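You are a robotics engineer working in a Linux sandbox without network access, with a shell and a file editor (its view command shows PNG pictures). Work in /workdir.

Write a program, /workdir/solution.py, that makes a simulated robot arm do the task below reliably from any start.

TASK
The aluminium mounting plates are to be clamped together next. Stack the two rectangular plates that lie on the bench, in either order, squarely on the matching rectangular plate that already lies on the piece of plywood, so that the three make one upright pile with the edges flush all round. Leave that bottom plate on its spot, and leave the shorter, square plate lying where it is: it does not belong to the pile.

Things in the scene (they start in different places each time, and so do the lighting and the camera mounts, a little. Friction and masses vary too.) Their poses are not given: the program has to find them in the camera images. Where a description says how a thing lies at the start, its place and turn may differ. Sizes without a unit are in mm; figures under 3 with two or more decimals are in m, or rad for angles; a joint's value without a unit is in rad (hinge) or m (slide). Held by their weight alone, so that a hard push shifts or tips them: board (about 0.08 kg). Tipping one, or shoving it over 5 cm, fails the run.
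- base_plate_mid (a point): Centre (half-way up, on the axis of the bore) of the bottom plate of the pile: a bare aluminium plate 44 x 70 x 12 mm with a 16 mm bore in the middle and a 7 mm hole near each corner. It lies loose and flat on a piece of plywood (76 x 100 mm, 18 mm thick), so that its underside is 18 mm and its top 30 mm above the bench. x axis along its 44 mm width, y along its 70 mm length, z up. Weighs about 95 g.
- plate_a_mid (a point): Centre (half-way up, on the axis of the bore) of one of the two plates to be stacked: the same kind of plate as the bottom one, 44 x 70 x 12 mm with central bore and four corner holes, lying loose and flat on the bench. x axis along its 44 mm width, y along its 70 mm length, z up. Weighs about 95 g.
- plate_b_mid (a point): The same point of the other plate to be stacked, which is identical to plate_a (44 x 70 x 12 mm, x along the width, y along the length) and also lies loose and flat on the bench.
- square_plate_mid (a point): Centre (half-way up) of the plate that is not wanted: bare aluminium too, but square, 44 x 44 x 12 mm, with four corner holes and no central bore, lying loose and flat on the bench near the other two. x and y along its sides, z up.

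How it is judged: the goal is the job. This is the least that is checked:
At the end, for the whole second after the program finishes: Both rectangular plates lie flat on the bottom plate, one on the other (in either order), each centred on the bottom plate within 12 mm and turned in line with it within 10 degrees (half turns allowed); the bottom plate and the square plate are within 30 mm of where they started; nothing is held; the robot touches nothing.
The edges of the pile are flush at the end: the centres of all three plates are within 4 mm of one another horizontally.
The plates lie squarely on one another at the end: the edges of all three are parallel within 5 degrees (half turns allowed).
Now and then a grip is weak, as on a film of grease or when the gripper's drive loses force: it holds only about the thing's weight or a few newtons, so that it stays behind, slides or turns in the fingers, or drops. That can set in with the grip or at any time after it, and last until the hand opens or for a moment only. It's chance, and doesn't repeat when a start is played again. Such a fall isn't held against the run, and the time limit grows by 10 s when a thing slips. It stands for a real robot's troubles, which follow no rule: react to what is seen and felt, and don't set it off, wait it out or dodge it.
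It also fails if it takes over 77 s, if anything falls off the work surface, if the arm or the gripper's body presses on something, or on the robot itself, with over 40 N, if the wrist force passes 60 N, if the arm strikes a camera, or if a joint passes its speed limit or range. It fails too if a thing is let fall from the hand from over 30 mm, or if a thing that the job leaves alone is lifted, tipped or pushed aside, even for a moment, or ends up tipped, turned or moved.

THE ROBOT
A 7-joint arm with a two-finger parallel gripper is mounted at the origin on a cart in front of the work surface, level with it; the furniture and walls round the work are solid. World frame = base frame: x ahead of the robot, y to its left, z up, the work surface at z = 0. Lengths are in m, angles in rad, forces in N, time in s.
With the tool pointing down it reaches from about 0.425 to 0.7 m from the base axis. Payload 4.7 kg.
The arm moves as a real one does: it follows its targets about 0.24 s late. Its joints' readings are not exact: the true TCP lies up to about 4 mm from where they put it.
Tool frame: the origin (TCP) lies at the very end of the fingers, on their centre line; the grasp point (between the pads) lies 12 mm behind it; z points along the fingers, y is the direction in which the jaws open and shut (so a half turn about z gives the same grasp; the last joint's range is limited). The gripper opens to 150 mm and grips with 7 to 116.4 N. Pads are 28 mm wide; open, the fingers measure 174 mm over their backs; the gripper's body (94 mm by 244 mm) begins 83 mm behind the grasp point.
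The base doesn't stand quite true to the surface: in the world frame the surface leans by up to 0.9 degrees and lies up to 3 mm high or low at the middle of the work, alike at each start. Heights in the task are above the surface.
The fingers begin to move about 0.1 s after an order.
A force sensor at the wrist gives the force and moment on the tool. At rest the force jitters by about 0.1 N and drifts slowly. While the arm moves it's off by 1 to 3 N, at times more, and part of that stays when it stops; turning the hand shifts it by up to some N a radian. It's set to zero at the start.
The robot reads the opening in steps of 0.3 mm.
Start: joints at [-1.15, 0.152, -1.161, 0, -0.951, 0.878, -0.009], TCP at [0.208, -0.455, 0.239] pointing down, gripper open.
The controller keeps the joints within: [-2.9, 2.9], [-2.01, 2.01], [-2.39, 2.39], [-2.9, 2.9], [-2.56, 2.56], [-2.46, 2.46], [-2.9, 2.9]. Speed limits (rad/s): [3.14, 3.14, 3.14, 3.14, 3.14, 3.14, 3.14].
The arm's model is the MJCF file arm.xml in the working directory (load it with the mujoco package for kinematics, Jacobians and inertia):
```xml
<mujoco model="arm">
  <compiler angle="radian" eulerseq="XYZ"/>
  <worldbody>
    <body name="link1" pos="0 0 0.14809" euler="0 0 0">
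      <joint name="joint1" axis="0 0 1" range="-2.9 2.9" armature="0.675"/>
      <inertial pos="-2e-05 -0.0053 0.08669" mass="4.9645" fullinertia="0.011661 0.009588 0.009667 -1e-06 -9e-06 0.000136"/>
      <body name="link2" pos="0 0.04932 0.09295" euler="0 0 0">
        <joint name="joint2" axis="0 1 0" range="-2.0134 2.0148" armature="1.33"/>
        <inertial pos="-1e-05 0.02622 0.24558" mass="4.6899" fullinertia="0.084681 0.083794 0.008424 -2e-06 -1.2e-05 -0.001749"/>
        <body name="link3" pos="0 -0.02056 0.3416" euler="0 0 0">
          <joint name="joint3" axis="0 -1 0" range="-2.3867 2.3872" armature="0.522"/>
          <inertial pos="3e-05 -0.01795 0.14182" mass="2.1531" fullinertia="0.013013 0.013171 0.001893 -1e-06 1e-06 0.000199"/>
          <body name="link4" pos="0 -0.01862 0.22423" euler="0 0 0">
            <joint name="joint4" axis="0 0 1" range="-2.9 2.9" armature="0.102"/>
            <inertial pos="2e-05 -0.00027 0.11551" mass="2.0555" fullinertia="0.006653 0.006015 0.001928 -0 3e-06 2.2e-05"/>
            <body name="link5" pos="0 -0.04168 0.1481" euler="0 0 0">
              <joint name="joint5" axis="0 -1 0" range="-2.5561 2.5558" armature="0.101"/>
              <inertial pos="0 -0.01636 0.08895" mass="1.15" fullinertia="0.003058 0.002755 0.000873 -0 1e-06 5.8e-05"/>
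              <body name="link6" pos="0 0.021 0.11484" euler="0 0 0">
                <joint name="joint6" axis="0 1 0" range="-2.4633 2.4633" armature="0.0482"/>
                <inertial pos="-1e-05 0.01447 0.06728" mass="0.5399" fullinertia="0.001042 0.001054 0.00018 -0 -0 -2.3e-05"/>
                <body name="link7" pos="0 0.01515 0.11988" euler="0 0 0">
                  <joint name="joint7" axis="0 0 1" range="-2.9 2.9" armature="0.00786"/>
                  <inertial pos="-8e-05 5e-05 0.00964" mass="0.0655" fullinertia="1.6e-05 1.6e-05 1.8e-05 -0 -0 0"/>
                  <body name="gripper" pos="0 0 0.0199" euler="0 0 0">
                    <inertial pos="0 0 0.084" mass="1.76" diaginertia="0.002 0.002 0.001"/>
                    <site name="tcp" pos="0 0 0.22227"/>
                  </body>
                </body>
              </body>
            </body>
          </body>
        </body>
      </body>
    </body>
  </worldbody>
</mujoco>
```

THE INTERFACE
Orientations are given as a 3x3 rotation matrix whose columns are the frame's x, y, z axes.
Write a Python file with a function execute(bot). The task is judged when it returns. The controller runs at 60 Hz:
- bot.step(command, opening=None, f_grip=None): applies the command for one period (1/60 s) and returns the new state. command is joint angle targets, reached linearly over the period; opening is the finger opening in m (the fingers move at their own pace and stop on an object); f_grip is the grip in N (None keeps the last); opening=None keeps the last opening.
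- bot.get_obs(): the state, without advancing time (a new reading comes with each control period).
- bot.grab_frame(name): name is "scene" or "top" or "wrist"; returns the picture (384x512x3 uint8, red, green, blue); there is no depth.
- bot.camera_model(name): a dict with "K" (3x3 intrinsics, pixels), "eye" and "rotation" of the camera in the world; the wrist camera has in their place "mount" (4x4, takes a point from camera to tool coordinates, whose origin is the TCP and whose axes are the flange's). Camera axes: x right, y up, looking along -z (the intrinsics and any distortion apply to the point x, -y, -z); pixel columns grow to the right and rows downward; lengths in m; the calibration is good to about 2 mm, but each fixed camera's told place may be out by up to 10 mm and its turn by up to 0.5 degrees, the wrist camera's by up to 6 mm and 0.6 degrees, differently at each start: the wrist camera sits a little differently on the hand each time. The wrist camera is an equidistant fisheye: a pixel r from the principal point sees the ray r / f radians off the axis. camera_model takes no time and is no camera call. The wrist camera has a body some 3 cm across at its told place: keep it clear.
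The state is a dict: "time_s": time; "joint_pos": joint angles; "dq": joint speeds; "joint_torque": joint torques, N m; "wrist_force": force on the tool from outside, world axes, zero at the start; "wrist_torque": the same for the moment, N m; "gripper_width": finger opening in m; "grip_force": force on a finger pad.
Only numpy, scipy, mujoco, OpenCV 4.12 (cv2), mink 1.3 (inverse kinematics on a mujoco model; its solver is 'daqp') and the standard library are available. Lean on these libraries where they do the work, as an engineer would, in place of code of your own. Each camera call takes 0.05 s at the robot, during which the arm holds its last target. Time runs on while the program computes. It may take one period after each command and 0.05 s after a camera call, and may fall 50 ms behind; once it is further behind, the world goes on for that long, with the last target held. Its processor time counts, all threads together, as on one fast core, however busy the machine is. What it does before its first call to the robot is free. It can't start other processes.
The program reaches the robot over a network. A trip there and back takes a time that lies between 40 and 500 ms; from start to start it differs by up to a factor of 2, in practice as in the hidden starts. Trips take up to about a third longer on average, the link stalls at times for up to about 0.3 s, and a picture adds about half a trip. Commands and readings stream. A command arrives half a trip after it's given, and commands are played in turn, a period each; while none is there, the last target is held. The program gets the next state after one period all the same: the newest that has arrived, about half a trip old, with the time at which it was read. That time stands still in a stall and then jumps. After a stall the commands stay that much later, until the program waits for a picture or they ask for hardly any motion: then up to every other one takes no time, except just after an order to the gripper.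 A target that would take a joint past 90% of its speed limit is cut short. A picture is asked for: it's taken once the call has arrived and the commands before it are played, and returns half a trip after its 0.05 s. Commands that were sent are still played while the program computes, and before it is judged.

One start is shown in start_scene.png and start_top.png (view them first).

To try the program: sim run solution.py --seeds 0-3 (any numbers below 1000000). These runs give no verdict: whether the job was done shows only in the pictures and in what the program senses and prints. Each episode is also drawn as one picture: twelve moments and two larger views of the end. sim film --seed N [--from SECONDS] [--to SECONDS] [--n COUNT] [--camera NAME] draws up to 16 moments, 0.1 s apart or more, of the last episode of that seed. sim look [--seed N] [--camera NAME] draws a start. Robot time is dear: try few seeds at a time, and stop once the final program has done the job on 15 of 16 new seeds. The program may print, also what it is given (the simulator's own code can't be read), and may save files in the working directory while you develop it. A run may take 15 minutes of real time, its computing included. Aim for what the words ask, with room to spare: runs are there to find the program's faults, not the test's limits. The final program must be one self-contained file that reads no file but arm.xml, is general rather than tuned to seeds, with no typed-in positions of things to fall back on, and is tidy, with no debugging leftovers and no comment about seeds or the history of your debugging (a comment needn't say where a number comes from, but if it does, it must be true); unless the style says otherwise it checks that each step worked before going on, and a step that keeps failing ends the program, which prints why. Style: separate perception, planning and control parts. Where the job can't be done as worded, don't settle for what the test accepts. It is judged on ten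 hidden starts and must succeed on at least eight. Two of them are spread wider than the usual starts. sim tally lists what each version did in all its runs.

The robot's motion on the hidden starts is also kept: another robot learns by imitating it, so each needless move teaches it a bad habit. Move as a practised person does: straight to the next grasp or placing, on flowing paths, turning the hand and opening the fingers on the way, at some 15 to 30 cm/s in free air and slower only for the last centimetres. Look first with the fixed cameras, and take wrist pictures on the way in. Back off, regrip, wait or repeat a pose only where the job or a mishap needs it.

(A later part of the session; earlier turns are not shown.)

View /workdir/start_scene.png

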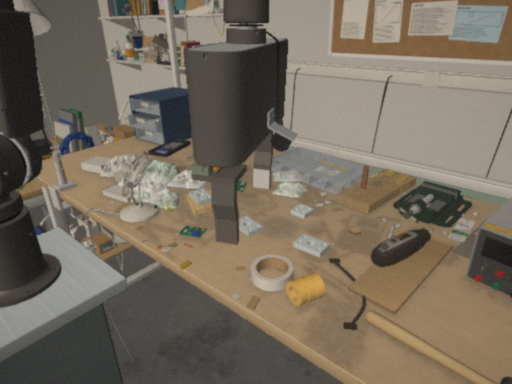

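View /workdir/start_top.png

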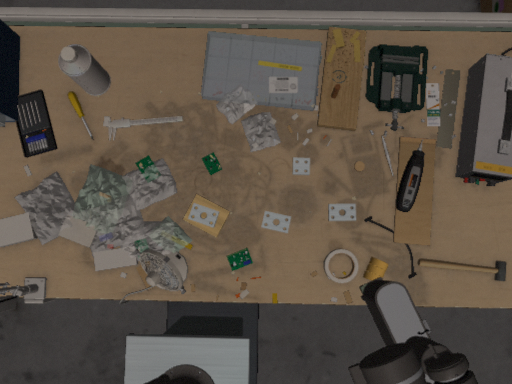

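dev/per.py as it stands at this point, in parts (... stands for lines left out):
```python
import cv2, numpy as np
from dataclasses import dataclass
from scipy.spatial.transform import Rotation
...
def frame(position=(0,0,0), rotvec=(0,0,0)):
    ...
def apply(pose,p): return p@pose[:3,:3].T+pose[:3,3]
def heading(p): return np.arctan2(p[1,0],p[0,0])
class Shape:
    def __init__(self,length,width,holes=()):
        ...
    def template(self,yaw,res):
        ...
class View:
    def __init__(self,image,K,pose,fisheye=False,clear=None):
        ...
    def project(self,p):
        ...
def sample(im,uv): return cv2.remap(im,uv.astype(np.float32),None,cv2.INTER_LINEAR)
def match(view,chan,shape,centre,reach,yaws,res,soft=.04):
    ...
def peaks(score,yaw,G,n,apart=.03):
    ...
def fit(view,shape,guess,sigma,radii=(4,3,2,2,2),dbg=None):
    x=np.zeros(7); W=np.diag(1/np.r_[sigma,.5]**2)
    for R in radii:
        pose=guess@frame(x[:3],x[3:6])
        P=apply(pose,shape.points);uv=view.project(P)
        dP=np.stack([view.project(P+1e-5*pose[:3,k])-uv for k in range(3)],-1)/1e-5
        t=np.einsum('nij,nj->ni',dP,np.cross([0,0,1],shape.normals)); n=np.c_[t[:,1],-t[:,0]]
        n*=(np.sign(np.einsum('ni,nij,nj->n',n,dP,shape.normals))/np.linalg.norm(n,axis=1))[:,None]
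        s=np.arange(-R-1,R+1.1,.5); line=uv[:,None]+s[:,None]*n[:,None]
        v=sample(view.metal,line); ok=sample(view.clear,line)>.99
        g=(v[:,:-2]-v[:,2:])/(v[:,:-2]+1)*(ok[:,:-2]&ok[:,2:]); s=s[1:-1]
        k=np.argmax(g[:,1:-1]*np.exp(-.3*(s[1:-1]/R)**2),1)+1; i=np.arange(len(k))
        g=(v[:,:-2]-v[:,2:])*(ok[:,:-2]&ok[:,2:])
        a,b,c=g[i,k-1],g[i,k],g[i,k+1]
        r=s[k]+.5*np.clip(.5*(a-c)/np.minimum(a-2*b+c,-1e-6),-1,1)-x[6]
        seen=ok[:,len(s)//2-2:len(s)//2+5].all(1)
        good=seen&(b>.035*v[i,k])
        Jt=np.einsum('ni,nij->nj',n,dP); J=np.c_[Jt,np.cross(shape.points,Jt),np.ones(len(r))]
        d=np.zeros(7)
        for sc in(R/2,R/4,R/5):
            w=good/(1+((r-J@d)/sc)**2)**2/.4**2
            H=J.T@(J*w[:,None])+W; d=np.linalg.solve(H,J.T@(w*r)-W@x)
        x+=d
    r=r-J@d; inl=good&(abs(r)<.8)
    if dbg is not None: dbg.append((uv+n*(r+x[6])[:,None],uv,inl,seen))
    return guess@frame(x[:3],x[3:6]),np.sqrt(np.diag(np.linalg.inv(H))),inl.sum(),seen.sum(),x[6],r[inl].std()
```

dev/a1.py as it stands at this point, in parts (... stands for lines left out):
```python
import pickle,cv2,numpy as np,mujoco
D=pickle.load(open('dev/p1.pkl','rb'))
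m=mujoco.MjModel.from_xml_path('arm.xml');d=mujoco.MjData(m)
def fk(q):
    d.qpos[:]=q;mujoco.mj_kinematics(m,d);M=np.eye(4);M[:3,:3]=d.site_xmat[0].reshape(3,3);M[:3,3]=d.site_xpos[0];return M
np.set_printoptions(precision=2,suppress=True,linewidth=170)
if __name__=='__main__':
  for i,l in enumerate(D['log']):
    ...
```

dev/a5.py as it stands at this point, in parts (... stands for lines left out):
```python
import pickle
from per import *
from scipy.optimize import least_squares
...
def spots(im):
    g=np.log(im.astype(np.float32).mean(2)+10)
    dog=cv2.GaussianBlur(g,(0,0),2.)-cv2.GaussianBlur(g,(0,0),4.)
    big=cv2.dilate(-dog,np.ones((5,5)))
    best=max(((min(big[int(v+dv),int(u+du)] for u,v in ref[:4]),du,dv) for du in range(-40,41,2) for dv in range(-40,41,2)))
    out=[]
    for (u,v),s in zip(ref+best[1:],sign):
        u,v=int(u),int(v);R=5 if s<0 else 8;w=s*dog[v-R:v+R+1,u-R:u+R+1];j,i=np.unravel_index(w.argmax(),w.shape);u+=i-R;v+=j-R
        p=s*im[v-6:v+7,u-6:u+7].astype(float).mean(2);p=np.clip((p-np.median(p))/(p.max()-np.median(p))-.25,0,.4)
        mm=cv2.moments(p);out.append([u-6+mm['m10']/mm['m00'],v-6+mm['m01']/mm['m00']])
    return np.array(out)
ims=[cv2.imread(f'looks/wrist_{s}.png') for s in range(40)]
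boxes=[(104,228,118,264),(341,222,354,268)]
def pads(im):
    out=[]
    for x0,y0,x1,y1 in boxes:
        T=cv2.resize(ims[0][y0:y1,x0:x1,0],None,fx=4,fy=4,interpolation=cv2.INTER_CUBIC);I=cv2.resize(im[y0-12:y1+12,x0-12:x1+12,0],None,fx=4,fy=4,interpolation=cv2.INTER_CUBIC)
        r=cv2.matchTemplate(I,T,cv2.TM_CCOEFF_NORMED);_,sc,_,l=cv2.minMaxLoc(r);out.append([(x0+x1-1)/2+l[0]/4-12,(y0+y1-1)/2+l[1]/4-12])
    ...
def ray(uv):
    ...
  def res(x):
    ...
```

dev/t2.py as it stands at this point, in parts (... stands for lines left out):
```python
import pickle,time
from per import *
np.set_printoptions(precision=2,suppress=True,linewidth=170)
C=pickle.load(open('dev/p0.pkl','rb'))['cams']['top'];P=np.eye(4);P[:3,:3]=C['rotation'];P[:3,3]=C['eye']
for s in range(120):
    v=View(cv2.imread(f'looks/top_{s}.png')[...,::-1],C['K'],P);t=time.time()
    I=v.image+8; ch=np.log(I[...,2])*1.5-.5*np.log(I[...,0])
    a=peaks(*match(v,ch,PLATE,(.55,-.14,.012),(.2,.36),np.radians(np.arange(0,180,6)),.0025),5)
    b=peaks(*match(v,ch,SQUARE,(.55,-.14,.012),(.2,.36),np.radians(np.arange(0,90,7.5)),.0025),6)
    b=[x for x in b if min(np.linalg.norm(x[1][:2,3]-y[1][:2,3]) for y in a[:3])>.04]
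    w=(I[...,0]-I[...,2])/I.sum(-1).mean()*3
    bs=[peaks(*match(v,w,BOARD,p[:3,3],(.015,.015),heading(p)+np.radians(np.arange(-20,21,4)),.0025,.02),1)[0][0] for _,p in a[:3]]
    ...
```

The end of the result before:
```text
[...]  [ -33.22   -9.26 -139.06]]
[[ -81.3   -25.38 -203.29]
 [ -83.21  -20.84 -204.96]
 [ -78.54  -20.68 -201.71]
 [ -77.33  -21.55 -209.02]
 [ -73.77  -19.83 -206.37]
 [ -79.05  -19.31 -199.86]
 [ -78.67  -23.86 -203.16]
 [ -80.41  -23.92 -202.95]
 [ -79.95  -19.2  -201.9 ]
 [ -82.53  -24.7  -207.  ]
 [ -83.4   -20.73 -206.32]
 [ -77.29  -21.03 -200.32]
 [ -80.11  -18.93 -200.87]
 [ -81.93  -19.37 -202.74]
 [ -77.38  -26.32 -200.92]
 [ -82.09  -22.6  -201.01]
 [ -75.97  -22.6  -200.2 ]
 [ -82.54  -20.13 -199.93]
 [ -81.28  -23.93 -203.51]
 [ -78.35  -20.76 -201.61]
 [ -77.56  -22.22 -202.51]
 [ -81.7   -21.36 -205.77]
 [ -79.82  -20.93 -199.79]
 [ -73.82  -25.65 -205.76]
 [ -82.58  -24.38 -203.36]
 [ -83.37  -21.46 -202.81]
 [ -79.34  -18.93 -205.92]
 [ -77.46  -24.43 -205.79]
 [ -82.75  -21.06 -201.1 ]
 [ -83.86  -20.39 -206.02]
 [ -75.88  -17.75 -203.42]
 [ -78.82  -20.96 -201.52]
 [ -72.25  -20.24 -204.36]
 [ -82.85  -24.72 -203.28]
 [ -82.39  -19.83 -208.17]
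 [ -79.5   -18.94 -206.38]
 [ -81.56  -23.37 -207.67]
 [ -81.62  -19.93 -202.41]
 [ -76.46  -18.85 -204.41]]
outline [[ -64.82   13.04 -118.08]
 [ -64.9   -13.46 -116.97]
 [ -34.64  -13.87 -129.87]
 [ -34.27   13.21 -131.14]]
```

```bash
cd /workdir; cat > solution.py <<'E'
"""Stack the two loose mounting plates flush on the plate that lies on the plywood.

The top camera finds the plates.  The wrist camera measures each one on the way in and,
just before it is set down, measures it in the fingers and the pile in the same picture,
so that the errors of the camera's mount and of the joint readings cancel.

A plate's frame lies in the middle of its top face, x along its length, z up.  The hand's
frame is the tool frame turned half round its x axis, so that its z points up as well.
A posture is the hand's pose as (x, y, z, yaw, tilt about world x, tilt about world y).
"""
from collections import deque
from dataclasses import dataclass

import cv2
import mink
import mujoco
import numpy as np
from scipy.interpolate import CubicHermiteSpline
from scipy.optimize import least_squares

cv2.setNumThreads(1)

LENGTH, WIDTH, THICKNESS = 0.070, 0.044, 0.012
BOARD_THICKNESS = 0.018
FINGER_WIDTH, FINGER_THICKNESS = 0.028, 0.012
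PERIOD = 1 / 60


class Mishap(Exception):
    """A step went wrong in a way that another try may mend."""


class GiveUp(Exception):
    """The job cannot be finished."""


# ======================================== Geometry ========================================

TOOL_TO_HAND = np.diag([1.0, -1.0, -1.0, 1.0])


def frame(position=(0, 0, 0), rotvec=(0, 0, 0)):
    pose = np.eye(4)
    pose[:3, :3] = cv2.Rodrigues(np.array(rotvec, float))[0]
    pose[:3, 3] = position
    return pose


def turn(yaw):
    return frame(rotvec=(0, 0, yaw))


def raised(pose, height):
    return frame((0, 0, height)) @ pose


def transform(pose, points):
    return points @ pose[:3, :3].T + pose[:3, 3]


def heading(pose):
    return np.arctan2(pose[1, 0], pose[0, 0])


def wrap(angle, period=2 * np.pi):
    return (angle + period / 2) % period - period / 2


def level(pose):
    return frame(pose[:3, 3], (0, 0, heading(pose)))


def pose_of(posture):
    return frame(posture[:3], (*posture[4:], 0)) @ turn(posture[3])


def posture_of(pose, near_yaw):
    axis = np.cross([0, 0, 1], pose[:3, 2])
    tilt = axis / np.sinc(np.arccos(min(pose[2, 2], 1.0)) / np.pi)
    yaw = heading(frame(rotvec=-tilt) @ pose)
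    return np.r_[pose[:3, 3], near_yaw + wrap(yaw - near_yaw), tilt[:2]]


def above(posture, height):
    return posture + [0, 0, height, 0, 0, 0]


def misalignment(a, b):
    """Horizontal distance and angle between two plates, half turns allowed."""
    return np.linalg.norm(a[:2, 3] - b[:2, 3]), abs(wrap(heading(a) - heading(b), np.pi))


# ======================================= Perception =======================================

class Shape:
    """The edges of a top face: points, with normals that point away from the material."""

    def __init__(self, length, width, holes=()):
        self.half = np.array([length, width]) / 2
        points, normals = [], []
        for across, along in ((0, 1), (1, 0)):
            reach = self.half[along] - 0.002
            for step in np.linspace(-reach, reach, int(reach / 0.001)):
                for normal in (np.eye(3)[across], -np.eye(3)[across]):
                    points.append(normal * self.half[across] + np.eye(3)[along] * step)
                    normals.append(normal)
        for x, y, radius in holes:
            for angle in np.linspace(0, 2 * np.pi, round(radius / 0.0003), endpoint=False):
                outward = np.array([np.cos(angle), np.sin(angle), 0])
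                points.append([x, y, 0] + radius * outward)
                normals.append(-outward)
        self.points, self.normals = np.array(points), np.array(normals)

    def margin(self, cell):
        return int(np.hypot(*self.half) / cell) + 2

    def template(self, yaw, cell):
        """The brightness gradients that the shape shows on a horizontal grid."""
        margin = self.margin(cell)
        spots = transform(turn(yaw), self.points)[:, :2] / cell + margin
        slopes = -transform(turn(yaw), self.normals)[:, :2] / len(spots)
        grid = np.zeros((2 * margin + 1, 2 * margin + 1, 2), np.float32)
        for corner in np.ndindex(2, 2):
            index = spots.astype(int) + corner
            share = np.prod(1 - abs(spots - index), axis=1)
            np.add.at(grid, tuple(index.T), slopes * share[:, None])
        return grid


def corner_holes(x, y):
    return [(a * x, b * y, 0.004) for a in (-1, 1) for b in (-1, 1)]


# Sizes as measured in wrist pictures, where outlines and holes look slightly enlarged.
PLATE = Shape(LENGTH + 0.0004, WIDTH + 0.0004, [(0, 0, 0.0085)] + corner_holes(0.025, 0.012))
SQUARE = Shape(WIDTH + 0.0004, WIDTH + 0.0004, corner_holes(0.012, 0.012))
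BOARD = Shape(0.100, 0.076)


def sample(image, pixels):
    return cv2.remap(image, pixels.astype(np.float32), None, cv2.INTER_LINEAR)


@dataclass
class Camera:
    intrinsics: np.ndarray
    pose: np.ndarray
    fisheye: bool = False

    def project(self, points):
        rays = (points - self.pose[:3, 3]) @ self.pose[:3, :3] * (1, -1, -1)
        radius = np.hypot(rays[..., 0], rays[..., 1]) + 1e-12
        scale = np.arctan2(radius, rays[..., 2]) / radius if self.fisheye else 1 / rays[..., 2]
        focal, centre = np.diag(self.intrinsics)[:2], self.intrinsics[:2, 2]
        return rays[..., :2] * scale[..., None] * focal + centre


@dataclass
class Fit:
    pose: np.ndarray
    agreeing: int  # edge points found where the pose puts them
    visible: int   # edge points that the hand does not hide

    def holds(self, count, share):
        return self.agreeing >= max(count, share * self.visible)


class View:
    """One picture, with its camera and a mask of the pixels that the hand leaves clear."""

    def __init__(self, image, camera, clear=None):
        self.camera = camera
        self.clear = np.ones(image.shape[:2], np.float32) if clear is None else clear
        red, _, blue = cv2.split(np.log(image.astype(np.float32) + 8))
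        self.blue = np.ascontiguousarray(image[..., 2], np.float32)
        self.metal = 1.5 * blue - 0.5 * red  # aluminium is brighter and bluer than the bench
        self.wood = 1.5 * (red - blue)       # plywood is warmer than the bench

    def match(self, channel, shape, centre, reach, yaws, cell, count=1):
        """The best (score, pose) pairs for a level shape near centre, by edge directions."""
        margin = shape.margin(cell)
        steps = [int(r / cell) + margin for r in np.broadcast_to(reach, 2)]
        xs, ys = (c + cell * np.arange(-n, n + 1) for c, n in zip(centre, steps))
        grid = np.stack(np.broadcast_arrays(xs[:, None], ys, centre[2]), axis=-1)
        pixels = self.camera.project(grid)
        slopes = np.stack(np.gradient(cv2.GaussianBlur(sample(channel, pixels), (0, 0), 0.6)), -1)
        strength = np.sqrt((slopes ** 2).sum(-1) + 0.04 ** 2)
        slopes *= ((sample(self.clear, pixels) > 0.99) / strength)[..., None]
        scores = np.array([cv2.matchTemplate(slopes, shape.template(yaw, cell), cv2.TM_CCORR)
                           for yaw in yaws])
        best, grid, found = scores.max(0), grid[margin:-margin, margin:-margin], []
        for _ in range(count):
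            i, j = np.unravel_index(best.argmax(), best.shape)
            found.append((best[i, j], frame(grid[i, j], (0, 0, yaws[scores[:, i, j].argmax()]))))
            best[np.linalg.norm(grid - grid[i, j], axis=-1) < 0.03] = -1
        return found

    def fit(self, shape, guess, spread, searches=(4, 3, 2, 2)):
        """Pull a shape's edges onto the picture's, by robust Gauss-Newton steps.

        spread is the guess's uncertainty along and about its own axes, searches the search
        radius in pixels of each round.  A seventh unknown takes up the edges' common bloom.
        """
        prior = np.diag(np.r_[spread, 0.3] ** -2.0)
        state = np.zeros(7)
        for search in searches:
            pose = guess @ frame(state[:3], state[3:6])
            points = transform(pose, shape.points)
            pixels = self.camera.project(points)
            motion = np.stack([self.camera.project(points + 1e-5 * axis) - pixels
                               for axis in pose[:3, :3].T], axis=-1) / 1e-5
            tangents = np.einsum("nij,nj->ni", motion, np.cross([0, 0, 1], shape.normals))
            normals = tangents[:, ::-1] * (-1, 1) / np.linalg.norm(tangents, axis=1)[:, None]
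            offsets, sharp, visible = self._edges(pixels, normals, search)
            shift = np.einsum("ni,nij->nj", normals, motion)
            jacobian = np.c_[shift, np.cross(shape.points, shift), np.ones(len(shift))]
            errors, step = offsets - state[6], np.zeros(7)
            for scale in search * np.array([0.5, 0.25, 0.2]):
                weights = sharp / (1 + ((errors - jacobian @ step) / scale) ** 2) ** 2 / 0.4 ** 2
                step = np.linalg.solve(jacobian.T @ (jacobian * weights[:, None]) + prior,
                                       jacobian.T @ (weights * errors) - prior @ state)
            state += step
        agreeing = sharp & (abs(errors - jacobian @ step) < 0.8)
        return Fit(guess @ frame(state[:3], state[3:6]), agreeing.sum(), visible.sum())

    def _edges(self, pixels, normals, search):
        """Offset along each normal to the steepest fall in brightness, and whether it counts."""
        steps = np.arange(-search - 1, search + 1.1, 0.5)
        lines = pixels[:, None] + steps[:, None] * normals[:, None]
        values, clear = sample(self.blue, lines), sample(self.clear, lines) > 0.99
        falls = (values[:, :-2] - values[:, 2:]) * (clear[:, :-2] & clear[:, 2:])
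        steps, rows = steps[1:-1], np.arange(len(pixels))
        peak = 1 + (falls * np.exp(-0.3 * (steps / search) ** 2))[:, 1:-1].argmax(1)
        before, at, after = (falls[rows, peak + k] for k in (-1, 0, 1))
        between = 0.5 * (before - after) / np.minimum(before - 2 * at + after, -1e-6)
        middle = clear.shape[1] // 2
        visible = clear[:, middle - 3:middle + 4].all(1)
        sharp = visible & (at > 0.035 * values[rows, peak])
        return steps[peak] + 0.5 * np.clip(between, -1, 1), sharp, visible


def box(xs, ys, zs):
    return np.array([(x, y, z) for x in xs for y in ys for z in zs])


class WristCamera:
    """The wrist camera's place on the hand, and what the hand hides from it."""

    # Parts of the hand in the hand's frame, surveyed from wrist pictures.
    BRACKET_HOLES = np.r_[box([-0.0599], [-0.00785, 0.00785], [0.11965]),
                          box([-0.0454], [-0.00785, 0.00785], [0.12585])]
    BRACKET = np.r_[box([-0.0649], [-0.0134, 0.0134], [0.1175]),
                    box([-0.0345], [-0.0134, 0.0134], [0.1305])]
    BODY_RIM = box([-0.017], np.linspace(-0.16, 0.16, 17), [0.095])

    def __init__(self, model, image):
        self.intrinsics, self.size = np.array(model["K"]), image.shape[:2]
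        self.mount = TOOL_TO_HAND @ np.array(model["mount"])
        self._calibrate(image)

    def at(self, hand):
        return Camera(self.intrinsics, hand @ self.mount, fisheye=True)

    def _calibrate(self, image):
        """Correct the told mount by the four dark holes in the bracket below the camera."""
        grey = image.astype(np.float32).mean(2)
        dark = cv2.GaussianBlur(np.log(grey + 10), (0, 0), 4) - cv2.GaussianBlur(np.log(grey + 10), (0, 0), 2)
        expected = self.at(np.eye(4)).project(self.BRACKET_HOLES)
        shifts = box(range(-40, 41), range(-40, 41), [0])[:, None, :2]
        scores = sample(cv2.dilate(dark, np.ones((7, 7))), expected + shifts).min(1)
        holes = []
        for u, v in np.rint(expected + shifts[scores.argmax()]).astype(int):
            du, dv = cv2.minMaxLoc(dark[v - 7:v + 8, u - 7:u + 8])[3]
            u, v = u + du - 7, v + dv - 7
            patch = grey[v - 6:v + 7, u - 6:u + 7]
            depth = (np.median(patch) - patch) / (np.median(patch) - patch.min() + 1e-6)
            blob = cv2.moments(np.clip(depth - 0.25, 1e-9, 0.4))
            holes.append((u - 6 + blob["m10"] / blob["m00"], v - 6 + blob["m01"] / blob["m00"]))

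        def errors(change):
            camera = Camera(self.intrinsics, self.mount @ frame(change[:3], change[3:]), True)
            return np.r_[(camera.project(self.BRACKET_HOLES) - holes).ravel() / 0.3,
                         change[:3] / 0.004, change[3:] / 0.004]

        result = least_squares(errors, np.zeros(6), x_scale=0.001)
        if abs(result.fun[:8]).max() > 5:
            raise GiveUp("the wrist camera does not see the holes in its bracket")
        self.mount = self.mount @ frame(result.x[:3], result.x[3:])

    def clear_mask(self, opening, held=None):
        """1 where the camera sees past bracket, body, fingers and the held plate, else 0."""
        project = self.at(np.eye(4)).project
        solids = [self.BRACKET]
        for side in (-1, 1):
            tip = side * (opening / 2 + np.array([0, FINGER_THICKNESS]))
            root = side * (opening / 2 + np.array([0.003, 0.025]))
            solids += [box([-0.014, 0.014], tip, [0, 0.045]), box([-0.014, 0.014], root, [0.045, 0.095])]
        if held is not None:
            solids.append(transform(held, box([-0.037, 0.037], [-0.023, 0.023], [-THICKNESS, 0])))
        outlines = [cv2.convexHull(np.rint(project(solid)).astype(np.int32)) for solid in solids]
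        rim = project(self.BODY_RIM)
        outlines.append(np.rint(np.r_[rim, rim[[-1, 0]] + (0, self.size[0])]).astype(np.int32))
        mask = np.ones(self.size, np.float32)
        for outline in outlines:
            cv2.fillPoly(mask, [outline], 0)
        return cv2.erode(mask, np.ones((3, 3)))

    def view(self, image, hand, opening, held=None):
        return View(image, self.at(hand), self.clear_mask(opening, held))


def top_view(model, image):
    pose = frame(model["eye"])
    pose[:3, :3] = model["rotation"]
    return View(image, Camera(np.array(model["K"]), pose))


ALL_YAWS = np.radians(np.arange(0, 180, 6))
SEARCH_CENTRE, SEARCH_REACH = (0.53, 0.0, THICKNESS), (0.23, 0.53)  # spans the arm's reach


def find_from_above(view, shape, count):
    """Likely places of a shape anywhere within reach, best first, as (score, pose)."""
    yaws = ALL_YAWS[:15] if shape is SQUARE else ALL_YAWS
    return view.match(view.metal, shape, SEARCH_CENTRE, SEARCH_REACH, yaws, 0.003, count)


def refine_from_above(view, shape, pose, height):
    """Slide a pose along its line of sight to the given height, and fit it there."""
    eye = view.camera.pose[:3, 3]
    ray = pose[:3, 3] - eye
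    guess = frame(eye + ray * (height - eye[2]) / ray[2], (0, 0, heading(pose)))
    return view.fit(shape, guess, [0.003, 0.003, 1e-5, 1e-5, 1e-5, 0.06], (2, 2)).pose


def survey(view):
    """Poses of the plywood, the bottom plate, the two loose plates and the square plate."""
    plates = [pose for score, pose in find_from_above(view, PLATE, 3) if score > 0.5]
    if len(plates) < 3:
        raise GiveUp(f"only {len(plates)} of the three rectangular plates can be seen")
    boards = [view.match(view.wood, BOARD, pose[:3, 3], 0.018,
                         heading(pose) + np.radians(np.arange(-25, 26, 5)), 0.003)[0] for pose in plates]
    index = int(np.argmax([score for score, _ in boards]))
    if boards[index][0] < 0.4:
        raise GiveUp("none of the plates lies on the plywood")
    board = raised(boards[index][1], BOARD_THICKNESS - THICKNESS)
    squares = [pose for score, pose in find_from_above(view, SQUARE, 6)
               if score > 0.5 and all(misalignment(pose, plate)[0] > 0.04 for plate in plates)]
    bottom = refine_from_above(view, PLATE, plates.pop(index), BOARD_THICKNESS + THICKNESS)
    loose = [refine_from_above(view, PLATE, pose, THICKNESS) for pose in plates]
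    return board, bottom, loose, [refine_from_above(view, SQUARE, p, THICKNESS) for p in squares[:1]]


def measure_plate(view, expected, doubt, height_doubt):
    """Pose of a flat-lying plate within doubt of where it is expected, or None."""
    yaws = heading(expected) + np.radians([-4, 0, 4])
    _, guess = view.match(view.metal, PLATE, expected[:3, 3], doubt, yaws, 0.0015)[0]
    fit = view.fit(PLATE, guess, [0.003, 0.003, height_doubt, 0.01, 0.01, 0.05])
    return level(fit.pose) if fit.holds(30, 0.35) else None


def measure_held(view, hand, expected):
    """Pose in the hand of the held plate, or None if it has turned or slid far."""
    for slide, pitch, searches in ((0.0008, 0.005, (4, 3, 2, 2)), (0.004, 0.03, (8, 5, 3, 2, 2))):
        fit = view.fit(PLATE, hand @ expected, [0.003, 0.003, slide, 0.005, pitch, 0.01], searches)
        if fit.holds(20, 0.7):
            return level(np.linalg.inv(hand) @ fit.pose)
    return None


def find_fallen(view, centre, bench, known):
    """Pose of a plate near centre, flat or leaning, that is none of the known ones, or None."""
    def is_new(pose):
        return all(misalignment(pose, other)[0] > 0.02 or pose[2, 3] > other[2, 3] + THICKNESS / 2
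                   for other in known)

    best, best_merit = None, 0
    for height in bench + THICKNESS * np.array([1, 2.5, 4]):
        for _, guess in view.match(view.metal, PLATE, (*centre, height), 0.09, ALL_YAWS, 0.0025, 3):
            for tilt in ((0, 0), (0.3, 0), (-0.3, 0), (0, 0.3), (0, -0.3)):
                leaning = any(tilt)
                spread = [0.01, 0.01, 0.02, *[0.2 if leaning else 0.01] * 2, 0.1]
                fit = view.fit(PLATE, guess @ frame(rotvec=(*tilt, 0)), spread, (7, 5, 3, 2, 2))
                merit = fit.agreeing * (0.93 if leaning else 1)
                if fit.holds(60, 0.65) and merit > best_merit and is_new(fit.pose):
                    best, best_merit = fit.pose, merit
    return best


# ======================================== Planning ========================================

CRUISE, TURN_RATE, ACCELERATION = 0.28, 1.7, 0.7
GRIP_DEPTH = 0.0085      # fingertips below the plate's top face, so clear of what it lies on
LOOK_HEIGHT = 0.085      # hand above the grasp when a loose plate is measured
CARRY_CLEARANCE = 0.020  # carried plate above the pile
WRIST_RANGE = 2.7        # of the last joint


@dataclass
class Grasp:
    in_hand: np.ndarray  # the plate's pose in the hand
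    span: float          # the plate's size between the pads
    opening: float


@dataclass
class Waypoint:
    posture: np.ndarray
    rounding: float = 0.0  # how far before and after it the corner is rounded
    speed: float = CRUISE


def hand_postures(plate, in_hand):
    """The postures, half a turn apart, that put a held plate at the given pose."""
    outward = np.pi + np.arctan2(plate[1, 3], plate[0, 3])
    postures = [posture_of(plate @ turn(half) @ np.linalg.inv(in_hand), outward) for half in (0, np.pi)]
    return [posture for posture in postures if abs(posture[3] - outward) < WRIST_RANGE]


def placing_posture(start, target, in_hand):
    """Of the ways to lay a held plate on target, the one with least turning and the camera ahead."""
    travel = target[:2, 3] - start[:2]
    travel /= max(np.linalg.norm(travel), 0.05)
    return min(hand_postures(target, in_hand),
               key=lambda p: abs(p[3] - start[3]) + 2.5 * travel @ (np.cos(p[3]), np.sin(p[3])))


def finger_clearance(posture, opening, obstacles):
    """Least horizontal gap between the open fingertips and the obstacles that reach up to them."""
    across = opening / 2 + np.array([0, FINGER_THICKNESS / 2, FINGER_THICKNESS])
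    tips = transform(pose_of(posture), box(np.linspace(-0.5, 0.5, 7) * FINGER_WIDTH, np.r_[across, -across], [0]))
    gaps = [np.inf]
    for shape, pose in obstacles:
        local = transform(np.linalg.inv(pose), tips)
        outside = np.maximum(abs(local[:, :2]) - shape.half, 0)
        gaps += list(np.linalg.norm(outside, axis=1)[local[:, 2] < 0.001])
    return min(gaps)


def choose_grasp(start, plate, target, obstacles):
    """The grasp and its posture: across the plate's middle if there is room, with least turning."""
    options = []
    for yaw, span, shifts, penalty in ((0, WIDTH, (0, -0.012, 0.012), 0), (np.pi / 2, LENGTH, (0,), 4)):
        for shift in shifts:
            in_hand = frame((shift, 0, GRIP_DEPTH), (0, 0, yaw))
            for posture in hand_postures(plate, in_hand):
                turning = abs(posture[3] - start[3]) + abs(placing_posture(posture, target, in_hand)[3] - posture[3])
                for play in (0.009, 0.005):
                    gap = finger_clearance(posture, span + 2 * play, obstacles)
                    cost = turning + penalty + 200 * abs(shift) - 100 * play + 3000 * max(0.005 - gap, 0)
                    options.append((cost, Grasp(in_hand, span, span + 2 * play), posture))
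    return min(options, key=lambda option: option[0])[1:]


def choose_viewpoint(camera, mask, start, over, plate, doubt, share):
    """The posture, level with over and least out of the way, that shows a share of the plate."""
    offsets = box(np.linspace(-0.09, 0.09, 19), np.linspace(-0.09, 0.09, 19), [0])
    errors = doubt * np.array([(1, 0, 0), (-1, 0, 0), (0, 1, 0), (0, -1, 0)])
    points = transform(plate, PLATE.points[::5] + errors[:, None])
    pixels = camera.at(pose_of(over)).project(points.reshape(-1, 3) - offsets[:, None])
    shown = sample(mask, pixels).reshape(len(offsets), len(errors), -1).mean(2).min(1)
    way = (np.linalg.norm(over[:3] + offsets - start[:3], axis=1)
           + np.linalg.norm(over[:3] + offsets - plate[:3, 3], axis=1))
    cost = way + 0.15 * np.linalg.norm(offsets, axis=1) - 0.02 * shown + np.maximum(share - shown, 0)
    return over + np.r_[offsets[cost.argmin()], 0, 0, 0]


def trajectory(start, start_speed, waypoints, landing=False):
    """Postures, one per period, along the waypoints with rounded corners; ends at rest."""
    weights = np.r_[1, 1, 1, [CRUISE / TURN_RATE] * 3]
    corners = np.array([start] + [w.posture for w in waypoints]) * weights
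    legs = np.linalg.norm(np.diff(corners, axis=0), axis=1) + 1e-9
    u = np.linspace(0, 1, 21)[:, None]
    points, marks = [corners[:1]], []
    for i, waypoint in enumerate(waypoints[:-1], 1):
        room = 0.5 * legs[i] if i < len(waypoints) - 1 else 0.7 * legs[i]
        entry = corners[i] + (corners[i - 1] - corners[i]) * min(waypoint.rounding / legs[i - 1], 0.5)
        leave = corners[i] + (corners[i + 1] - corners[i]) * min(waypoint.rounding, room) / legs[i]
        points.append((1 - u) ** 2 * entry + 2 * u * (1 - u) * corners[i] + u ** 2 * leave)
        marks.append((21 * i - 10, waypoint.speed))
    points = np.vstack(points + [corners[-1:]])
    along = np.r_[0, np.cumsum(np.linalg.norm(np.diff(points, axis=0), axis=1) + 1e-9)]
    distance, step = np.linspace(0, along[-1], int(along[-1] / 0.001) + 5, retstep=True)
    path = np.array([np.interp(distance, along, column) for column in points.T]).T

    bend = np.linalg.norm(np.gradient(np.gradient(path[:, :3], step, axis=0), step, axis=0), axis=1)
    limit = np.minimum(CRUISE, np.sqrt(1.5 * ACCELERATION / (bend + 1e-6)))
    for index, speed in marks:
        limit[abs(distance - along[index]) < 0.006] = min(speed, limit[round(along[index] / step)])
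    if landing:
        limit = np.minimum(limit, 0.02 + 4 * (distance[-1] - distance))
    limit[[0, -1]] = start_speed, 0
    gain = 2 * ACCELERATION * distance
    squared = np.minimum(np.minimum.accumulate(limit ** 2 - gain) + gain,
                         np.minimum.accumulate((limit ** 2 + gain)[::-1])[::-1] - gain)
    speed = np.sqrt(np.maximum(squared, 1e-8))
    times = np.r_[0, np.cumsum(2 * step / (speed[1:] + speed[:-1]))]
    ticks = np.arange(PERIOD, times[-1] + PERIOD, PERIOD)
    return np.array([np.interp(ticks, times, column) for column in path.T]).T / weights


def lift_off(start, height):
    """The waypoint, if one is needed, that takes the hand straight up before it travels."""
    rise = height - start[2]
    return [Waypoint(above(start, rise), rounding=0.03)] if rise > 0.012 else []


def come_down(goal, height):
    """Waypoints that end in a vertical descent from the given height."""
    return [Waypoint(above(goal, height), rounding=0.025), Waypoint(goal)]


# ======================================== Control =========================================

GRIP_FORCE = 45.0
CONTACT_FORCE, COLLISION_FORCE = 4.5, 25.0
ARM_LAG = 0.24
EXPOSURE = 0.05


class Arm:
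    """Streams postures to the robot and watches the force and the fingers as it goes."""

    def __init__(self, bot, model):
        self.bot, self.state = bot, bot.get_obs()
        self.solver, self.reader = mink.Configuration(model), mink.Configuration(model)
        self.solver.update(np.array(self.state["joint_pos"]))
        self.reach = mink.FrameTask("tcp", "site", position_cost=1.0, orientation_cost=0.3)
        self.stance = mink.PostureTask(model, cost=1e-3 * np.array([0, 1, 1, 5, 1, 1, 0]))
        self.stance.set_target_from_configuration(self.solver)
        self.target = posture_of(self.hand(), np.pi + self.solver.q[0] - self.solver.q[6])
        self.speed = 0.0
        self.opening = self.state["gripper_width"]
        self.span = None  # size of what is held
        self.forces = deque([self.state["wrist_force"]], maxlen=24)
        self.picture_time = np.inf

    def hand(self, joints=None):
        self.reader.update(np.array(self.state["joint_pos"] if joints is None else joints))
        return self.reader.get_transform_frame_to_world("tcp", "site").as_matrix() @ TOOL_TO_HAND

    def position(self):
        return self.hand()[:3, 3]

    def step(self, posture=None):
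        posture = self.target if posture is None else posture
        self.speed, self.target = np.linalg.norm(posture[:3] - self.target[:3]) / PERIOD, posture
        self.reach.set_target(mink.SE3.from_matrix(pose_of(posture) @ TOOL_TO_HAND))
        move = mink.solve_ik(self.solver, [self.reach, self.stance], 1.0, "daqp", damping=1e-6)
        self.solver.integrate_inplace(move / max(1, abs(move).max() / (2.4 * PERIOD)), 1.0)
        self.state = self.bot.step(self.solver.q.copy(), opening=self.opening, f_grip=GRIP_FORCE)
        self.forces.append(self.state["wrist_force"])

    def watch(self):
        if self.span is not None and self.state["gripper_width"] < self.span - 0.004:
            self.span = None
            self.stop_sinking()
            raise Mishap("the plate slipped out of the fingers")
        if np.linalg.norm(self.state["wrist_force"] - np.median(self.forces, axis=0)) > COLLISION_FORCE:
            self.step(np.r_[self.position(), self.target[3:]])
            raise Mishap("the hand ran into something")

    def stop_sinking(self):
        self.step(above(self.target, max(self.position()[2] - self.target[2], 0)))

    def wait(self, done, timeout):
        for _ in range(round(timeout / PERIOD)):
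            if done():
                return True
            self.step()
        return done()

    def settle(self, tolerance, timeout=0.8):
        return self.wait(lambda: np.linalg.norm(self.position() - self.target[:3]) < tolerance, timeout)

    def move(self, waypoints, until=None):
        """Follow the waypoints; with until, break off as the lagging hand passes that posture."""
        postures = trajectory(self.target, self.speed, waypoints, landing=until is not None)
        if until is not None:
            passing = np.linalg.norm((postures - until)[:, :4], axis=1).argmin()
            postures = postures[:passing + round(0.8 * ARM_LAG / PERIOD)]
        for posture in postures:
            self.step(posture)
            self.watch()

    def land(self, waypoints, feel_from, creep=0.0, aim=None):
        """Follow waypoints that end going down, and stop at a touch; says whether there was one.

        A touch is felt for from feel_from above the end.  With creep the descent goes on
        slowly by that much.  With aim the last millimetres wait until the hand is that well
        over the spot.
        """
        postures = list(trajectory(self.target, self.speed, waypoints, landing=True))
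        goal = postures[-1]
        postures += [above(goal, -depth) for depth in np.arange(0, creep, 0.007 * PERIOD)]
        postures += [postures[-1]] * round(ARM_LAG / PERIOD)
        free, patience = None, round(0.7 / PERIOD)
        while postures:
            error = self.position() - goal[:3]
            if aim and patience and postures[0][2] < goal[2] + 0.003 and np.hypot(*error[:2]) > aim:
                patience -= 1
                self.step()
            else:
                self.step(postures.pop(0))
            self.watch()
            if free is None and error[2] < feel_from:
                free = np.median(self.forces, axis=0)[2]
            if free is not None and self.state["wrist_force"][2] - free > CONTACT_FORCE:
                self.stop_sinking()
                return True
        return False

    def close(self, span):
        self.opening = 0.0
        self.wait(lambda: self.state["gripper_width"] < span - 0.004 or (
            self.state["gripper_width"] < span + 0.002 and self.state["grip_force"] > GRIP_FORCE / 2), 1.0)
        if abs(self.state["gripper_width"] - span) > 0.003:
            raise Mishap("the fingers did not close on the plate's sides")
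        self.span = span

    def open(self, opening):
        width = self.state["gripper_width"]
        self.span, self.opening = None, opening
        if not self.wait(lambda: self.state["gripper_width"] > min(width + 0.004, opening - 0.002), 1.5):
            raise GiveUp("the fingers do not open")

    def picture(self, name):
        """A picture and the hand's pose as it was taken."""
        for _ in range(3):
            before = self.state
            image = self.bot.grab_frame(name)
            after = self.state = self.bot.get_obs()
            start, end = before["time_s"], max(after["time_s"], before["time_s"] + EXPOSURE)
            self.picture_time = min(self.picture_time, max(end - start, EXPOSURE + 0.06))
            joints = CubicHermiteSpline([start, end], [before["joint_pos"], after["joint_pos"]],
                                        [before["dq"], after["dq"]])
            # The call takes three half trips and the exposure, which begins after two of them.
            half_trip = (self.picture_time - EXPOSURE) / 3
            early, late = (self.hand(joints(np.clip(time, start, end)))
                           for time in (start + 2 * half_trip, end - EXPOSURE - half_trip))
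            if np.linalg.norm(early[:3, 3] - late[:3, 3]) < 0.0025:
                break  # otherwise the link stalled, and where the hand was is not known
        self.speed = min(self.speed, 0.08)
        return image, late


# ========================================= The job ========================================

FLUSH, SQUARED = 0.0025, np.radians(2.5)  # a plate that is further out is laid again
TOP_CAMERA_DOUBT, KNOWN_DOUBT = 0.025, 0.008
MOST_MISHAPS, LAST_TRY_AT = 6, 66.0


@dataclass(eq=False)
class Plate:
    pose: np.ndarray
    spot: np.ndarray     # where it first lay: a free place to put it aside
    measured: bool = False
    fallen: bool = False  # pose only says roughly where to look


class Job:
    def __init__(self, bot, model):
        self.bot, self.arm = bot, Arm(bot, model)
        self.camera = WristCamera(bot.camera_model("wrist"), self.arm.picture("wrist")[0])
        board, bottom, loose, squares = survey(self.look_from_above())
        self.fixtures = [(BOARD, board)] + [(SQUARE, square) for square in squares]
        self.pile = [Plate(bottom, bottom)]
        start = self.arm.target[:2]
        loose.sort(key=lambda pose: np.linalg.norm(pose[:2, 3] - start) - misalignment(pose, bottom)[0])
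        self.loose = [Plate(pose, pose) for pose in loose]
        self.top_camera_error = None
        self.grasp = None

    def run(self):
        mishaps = 0
        while True:
            try:
                while self.loose:
                    if self.pick(self.loose[0]):
                        self.place(self.loose[0])
                self.inspect()
                return
            except Mishap as mishap:
                mishaps += 1
                print(f"{self.arm.state['time_s']:.1f} s: {mishap}")
                self.recover()
                if mishaps >= MOST_MISHAPS or self.arm.state["time_s"] > LAST_TRY_AT:
                    self.arm.move([Waypoint(above(self.arm.target, 0.05))])
                    raise GiveUp(f"{mishaps} tries failed, the last because {mishap}") from None

    # ---- what is where

    def look_from_above(self):
        return top_view(self.bot.camera_model("top"), self.arm.picture("top")[0])

    def doubt(self):
        return TOP_CAMERA_DOUBT if self.top_camera_error is None else KNOWN_DOUBT

    def bench_height(self):
        return self.pile[0].pose[2, 3] - BOARD_THICKNESS - THICKNESS

    def others(self, plate):
        return self.fixtures + [(PLATE, other.pose) for other in self.pile + self.loose if other is not plate]

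    def next_layer(self):
        """Where the next plate belongs: on the pile, in the mean of its layers."""
        bottom, top = self.pile[0].pose, self.pile[-1].pose
        yaw = heading(bottom) + wrap(heading(top) - heading(bottom), np.pi) / 2
        return frame((*(bottom[:2, 3] + top[:2, 3]) / 2, top[2, 3] + THICKNESS), (0, 0, yaw))

    def is_flush(self, pose, layers):
        offsets = [misalignment(pose, layer.pose) for layer in layers]
        return (all(shift < FLUSH and angle < SQUARED for shift, angle in offsets)
                and abs(pose[2, 3] - layers[-1].pose[2, 3] - THICKNESS) < THICKNESS / 2)

    def update(self, plate, pose):
        """Take a wrist measurement; the first also corrects all that the top camera saw."""
        if self.top_camera_error is None:
            self.top_camera_error = error = frame(pose[:3, 3] - plate.pose[:3, 3])
            self.fixtures = [(shape, error @ place) for shape, place in self.fixtures]
            for other in self.pile + self.loose:
                other.pose, other.spot = error @ other.pose, error @ other.spot
        plate.pose, plate.measured, plate.fallen = pose, True, False

    def travel_height(self):
        return self.pile[-1].pose[2, 3] + THICKNESS - GRIP_DEPTH + CARRY_CLEARANCE

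    # ---- steps

    def pick(self, plate):
        """Grip a loose plate; False if it turns out to lie on the pile as it should."""
        arm = self.arm
        if plate.fallen:
            self.find_again(plate)
            if self.is_flush(plate.pose, self.pile):
                self.pile.append(self.loose.pop(0))
                return False
        else:
            self.look_on_the_way(plate)
        self.grasp, goal = choose_grasp(arm.target, plate.pose, self.next_layer(), self.others(plate))
        arm.opening = self.grasp.opening
        if arm.land(come_down(goal, 0.04), feel_from=0.02):
            if arm.position()[2] > goal[2] + 0.004:
                raise Mishap("a finger came down on something")
            arm.move([Waypoint(above(arm.target, THICKNESS - GRIP_DEPTH + 0.001))])
            arm.settle(0.001)
        arm.close(self.grasp.span)
        lies = np.linalg.inv(arm.hand()) @ plate.pose
        self.grasp.in_hand[[0, 2], 3] = lies[[0, 2], 3]
        return True

    def look_on_the_way(self, plate):
        arm, doubt = self.arm, self.doubt()
        grasp, goal = choose_grasp(arm.target, plate.pose, self.next_layer(), self.others(plate))
        arm.opening = grasp.opening
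        viewpoint = choose_viewpoint(self.camera, self.camera.clear_mask(grasp.opening), arm.target,
                                     above(goal, LOOK_HEIGHT), plate.pose, doubt / 2, 0.45)
        arm.move(lift_off(arm.target, self.travel_height() + 0.01)
                 + [Waypoint(viewpoint, 0.04, speed=0.15), Waypoint(above(goal, 0.04))], until=viewpoint)
        view = self.camera.view(*arm.picture("wrist"), grasp.opening)
        pose = measure_plate(view, plate.pose, doubt, 0.005 if self.top_camera_error is None else 0.002)
        if pose is None:
            raise Mishap("the plate is not where it was expected")
        self.update(plate, pose)

    def place(self, plate):
        arm, grasp, top = self.arm, self.grasp, self.pile[-1]
        goal = placing_posture(arm.target, self.next_layer(), grasp.in_hand)
        over = above(goal, CARRY_CLEARANCE)
        viewpoint = choose_viewpoint(self.camera, self.camera.clear_mask(grasp.span, grasp.in_hand),
                                     arm.target, over, top.pose, 0.004, 0.8)
        arm.move(lift_off(arm.target, max(over[2], arm.target[2] + 0.015))
                 + [Waypoint(viewpoint, 0.03, speed=0.08), Waypoint(over)], until=viewpoint)

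        image, hand = arm.picture("wrist")
        arm.watch()
        held = measure_held(self.camera.view(image, hand, grasp.span), hand, grasp.in_hand)
        if held is None:
            raise Mishap("the plate has shifted in the fingers")
        pose = measure_plate(self.camera.view(image, hand, grasp.span, held), top.pose, 0.02,
                             0.001 if top.measured else 0.004)
        if pose is None:
            raise Mishap("the pile cannot be made out")
        self.update(top, pose)
        if len(self.pile) > 1 and not self.is_flush(pose, self.pile[:-1]):
            self.put_aside(plate)
            self.loose.insert(0, self.pile.pop())
            raise Mishap("the middle plate is out of line")

        goal = min(hand_postures(self.next_layer(), held), key=lambda p: abs(p[3] - goal[3]))
        if not arm.land(come_down(goal, 0.016), feel_from=0.012, creep=0.006, aim=0.0007):
            raise Mishap("the plate found nothing to rest on")
        plate.pose = level(arm.hand() @ held)
        plate.pose[2, 3] = top.pose[2, 3] + THICKNESS
        arm.open(grasp.span + 0.018)

        image, hand = arm.picture("wrist")
        pose = measure_plate(self.camera.view(image, hand, arm.opening), plate.pose, 0.003, 0.0007)
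        if pose is None or not self.is_flush(pose, self.pile):
            raise Mishap("the plate did not come to lie flush")
        self.update(plate, pose)
        self.pile.append(self.loose.pop(0))

    def inspect(self):
        """Draw the hand clear of the finished pile, and check it in full view."""
        arm, top = self.arm, self.pile[-1]
        over = above(arm.target, max(self.travel_height() + 0.01 - arm.target[2], 0))
        viewpoint = choose_viewpoint(self.camera, self.camera.clear_mask(arm.opening), over,
                                     above(over, 0.02), top.pose, 0.002, 0.85)
        arm.move(lift_off(arm.target, over[2]) + [Waypoint(viewpoint)])
        arm.settle(0.004)
        pose = measure_plate(self.camera.view(*arm.picture("wrist"), arm.opening), top.pose, 0.01, 0.001)
        if pose is None or not self.is_flush(pose, self.pile[:-1]):
            self.loose.append(self.pile.pop())
            raise Mishap("the top plate is out of line")
        self.update(top, pose)
        offsets = np.array([misalignment(self.pile[i].pose, self.pile[i - 1].pose) for i in range(3)])
        print(f"Stacked: centres within {1000 * offsets[:, 0].max():.1f} mm, "
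              f"edges within {np.degrees(offsets[:, 1].max()):.1f} degrees.")

    # ---- mishaps

    def recover(self):
        """Empty the hand, and mark the plate in work as one to be looked for again."""
        arm = self.arm
        if not self.loose:
            return
        plate = self.loose[0]
        if arm.span is not None:
            self.put_aside(plate)
        elif arm.opening == 0:
            plate.pose = frame((*arm.position()[:2], self.bench_height() + THICKNESS))
            arm.open(max(WIDTH, arm.state["gripper_width"]) + 0.018)
        plate.fallen = True

    def put_aside(self, plate):
        """Lay the held plate, however it hangs, back on the spot where it first lay."""
        arm = self.arm
        goal = min(hand_postures(plate.spot, self.grasp.in_hand), key=lambda p: abs(p[3] - arm.target[3]))
        height = self.travel_height() + 0.015
        try:
            arm.move(lift_off(arm.target, height) + [Waypoint(above(goal, height - goal[2]))])
            arm.land([Waypoint(goal)], feel_from=0.04, creep=0.006)
        except Mishap as mishap:
            print(f"{arm.state['time_s']:.1f} s: {mishap}")
        plate.pose = frame((*arm.position()[:2], self.bench_height() + THICKNESS))
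        plate.fallen = True
        arm.open(self.grasp.span + 0.018)

    def find_again(self, plate):
        """Look for a plate with the wrist camera, and failing that with the top camera first."""
        if self.search_with_wrist(plate):
            return
        arm = self.arm
        azimuth = np.arctan2(arm.target[1], arm.target[0])
        aside = turn(0.6 if azimuth > -0.3 else -0.6) @ pose_of(arm.target)
        arm.move([Waypoint(np.r_[aside[:2, 3], 0.2, posture_of(aside, arm.target[3])[3], 0, 0])])
        arm.settle(0.02)
        error = np.eye(4) if self.top_camera_error is None else self.top_camera_error
        for score, pose in find_from_above(self.look_from_above(), PLATE, 4):
            if score > 0.45 and all(misalignment(error @ pose, other)[0] > 0.02 for _, other in self.others(plate)):
                plate.pose = error @ pose
                break
        if not self.search_with_wrist(plate):
            raise Mishap("the plate cannot be found")

    def search_with_wrist(self, plate):
        arm = self.arm
        over = np.r_[plate.pose[:2, 3], self.bench_height() + 0.13, arm.target[3], 0, 0]
        viewpoint = choose_viewpoint(self.camera, self.camera.clear_mask(arm.opening), arm.target,
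                                     over, plate.pose, 0.03, 0.9)
        arm.move(lift_off(arm.target, self.travel_height() + 0.01) + [Waypoint(viewpoint)])
        arm.settle(0.005)
        known = [pose for shape, pose in self.others(plate) if shape is not BOARD]
        pose = find_fallen(self.camera.view(*arm.picture("wrist"), arm.opening),
                           plate.pose[:2, 3], self.bench_height(), known)
        if pose is not None:
            self.update(plate, pose)
        return pose is not None


def execute(bot):
    model = mujoco.MjModel.from_xml_path("arm.xml")
    try:
        Job(bot, model).run()
    except GiveUp as reason:
        print(f"Stopped: {reason}.")
E
cat > dev/t3.py <<'E'
import sys;sys.path.insert(0,'.')
import pickle,time
from solution import *
np.set_printoptions(precision=2,suppress=True,linewidth=170)
D=pickle.load(open('dev/p1.pkl','rb'));C=D['cams']
for s in range(40):
    w=WristCamera(C['wrist'],cv2.imread(f'looks/wrist_{s}.png')[...,::-1]); 
    if s<8:print(s,w.mount[:3,3]*1e3)
w=WristCamera(C['wrist'],D['im'][1]['im'])
out=[]
for k,op,h in((1,.15,None),(7,.07,None),(15,.044,None),(15,.044,frame((.001,0,.012)))):
    m=w.clear_mask(op,h);im=D['im'][k]['im'][...,::-1].copy();im[m<1,2]=200;out.append(cv2.resize(im[120:320,60:420],None,fx=2.6,fy=2.6))
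cv2.imwrite('m0.png',np.vstack([np.hstack(out[:2]),np.hstack(out[2:])]))
for k in(11,12,15,18):
    v=w.view(D['im'][k]['im'],np.eye(4),.044);f=v.fit(PLATE,frame((0,0,.012)),[.003,.003,.001,.005,.005,.01]);print(f.pose[:3,3]*1e3,f.agreeing,f.visible)
start=np.r_[.208,-.455,.239,2.,0,0]
for s in range(120):
    t=time.time()
    try:b,bot,loose,sq=survey(top_view(C['top'],cv2.imread(f'looks/top_{s}.png')[...,::-1]))
    except GiveUp as e: print(s,e);continue
    t=time.time()-t;o=[]
    for i,p in enumerate(loose):
        obs=[(BOARD,b),(PLATE,bot),(PLATE,loose[1-i])]+[(SQUARE,x) for x in sq];t1=time.time()
        g,po=choose_grasp(start,p,raised(bot,.012),obs);t1=time.time()-t1
        gap=finger_clearance(po,g.opening,obs)
        if gap<.012 or g.opening!=.062 and abs(g.opening-.062)>1e-6 or g.in_hand[0,3] or not sq: print(s,i,g.span,g.opening,g.in_hand[0,3],round(gap*1e3,1),len(sq))
print(t,t1)
E
python dev/t3.py
```

View /workdir/m0.png

```text
0 [-81.84  18.97 202.03]
1 [-80.88  25.1  202.79]
2 [-82.98  20.43 204.73]
3 [-78.3   20.73 201.29]
4 [-77.36  21.23 208.22]
5 [-74.45  19.59 206.12]
6 [-78.88  19.3  199.54]
7 [-78.71  23.16 202.57]
[-4.02 -1.34 11.87] 35 35
[-4.01 -1.3  11.94] 35 35
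[-3.95 -1.25 11.77] 36 36
[-3.26 -1.83 12.29] 22 33
11 0 0.044 0.062 0.0 7.8 1
16 only 2 of the three rectangular plates can be seen
34 1 0.044 0.062 0.0 11.9 1
66 1 0.044 0.062 0.0 10.5 1
75 0 0.044 0.062 0.0 9.8 1
98 1 0.044 0.062 0.0 8.8 1
113 1 0.044 0.062 0.0 6.7 1
115 1 0.044 0.062 0.0 11.6 1
0.3317880630493164 0.003810882568359375
```

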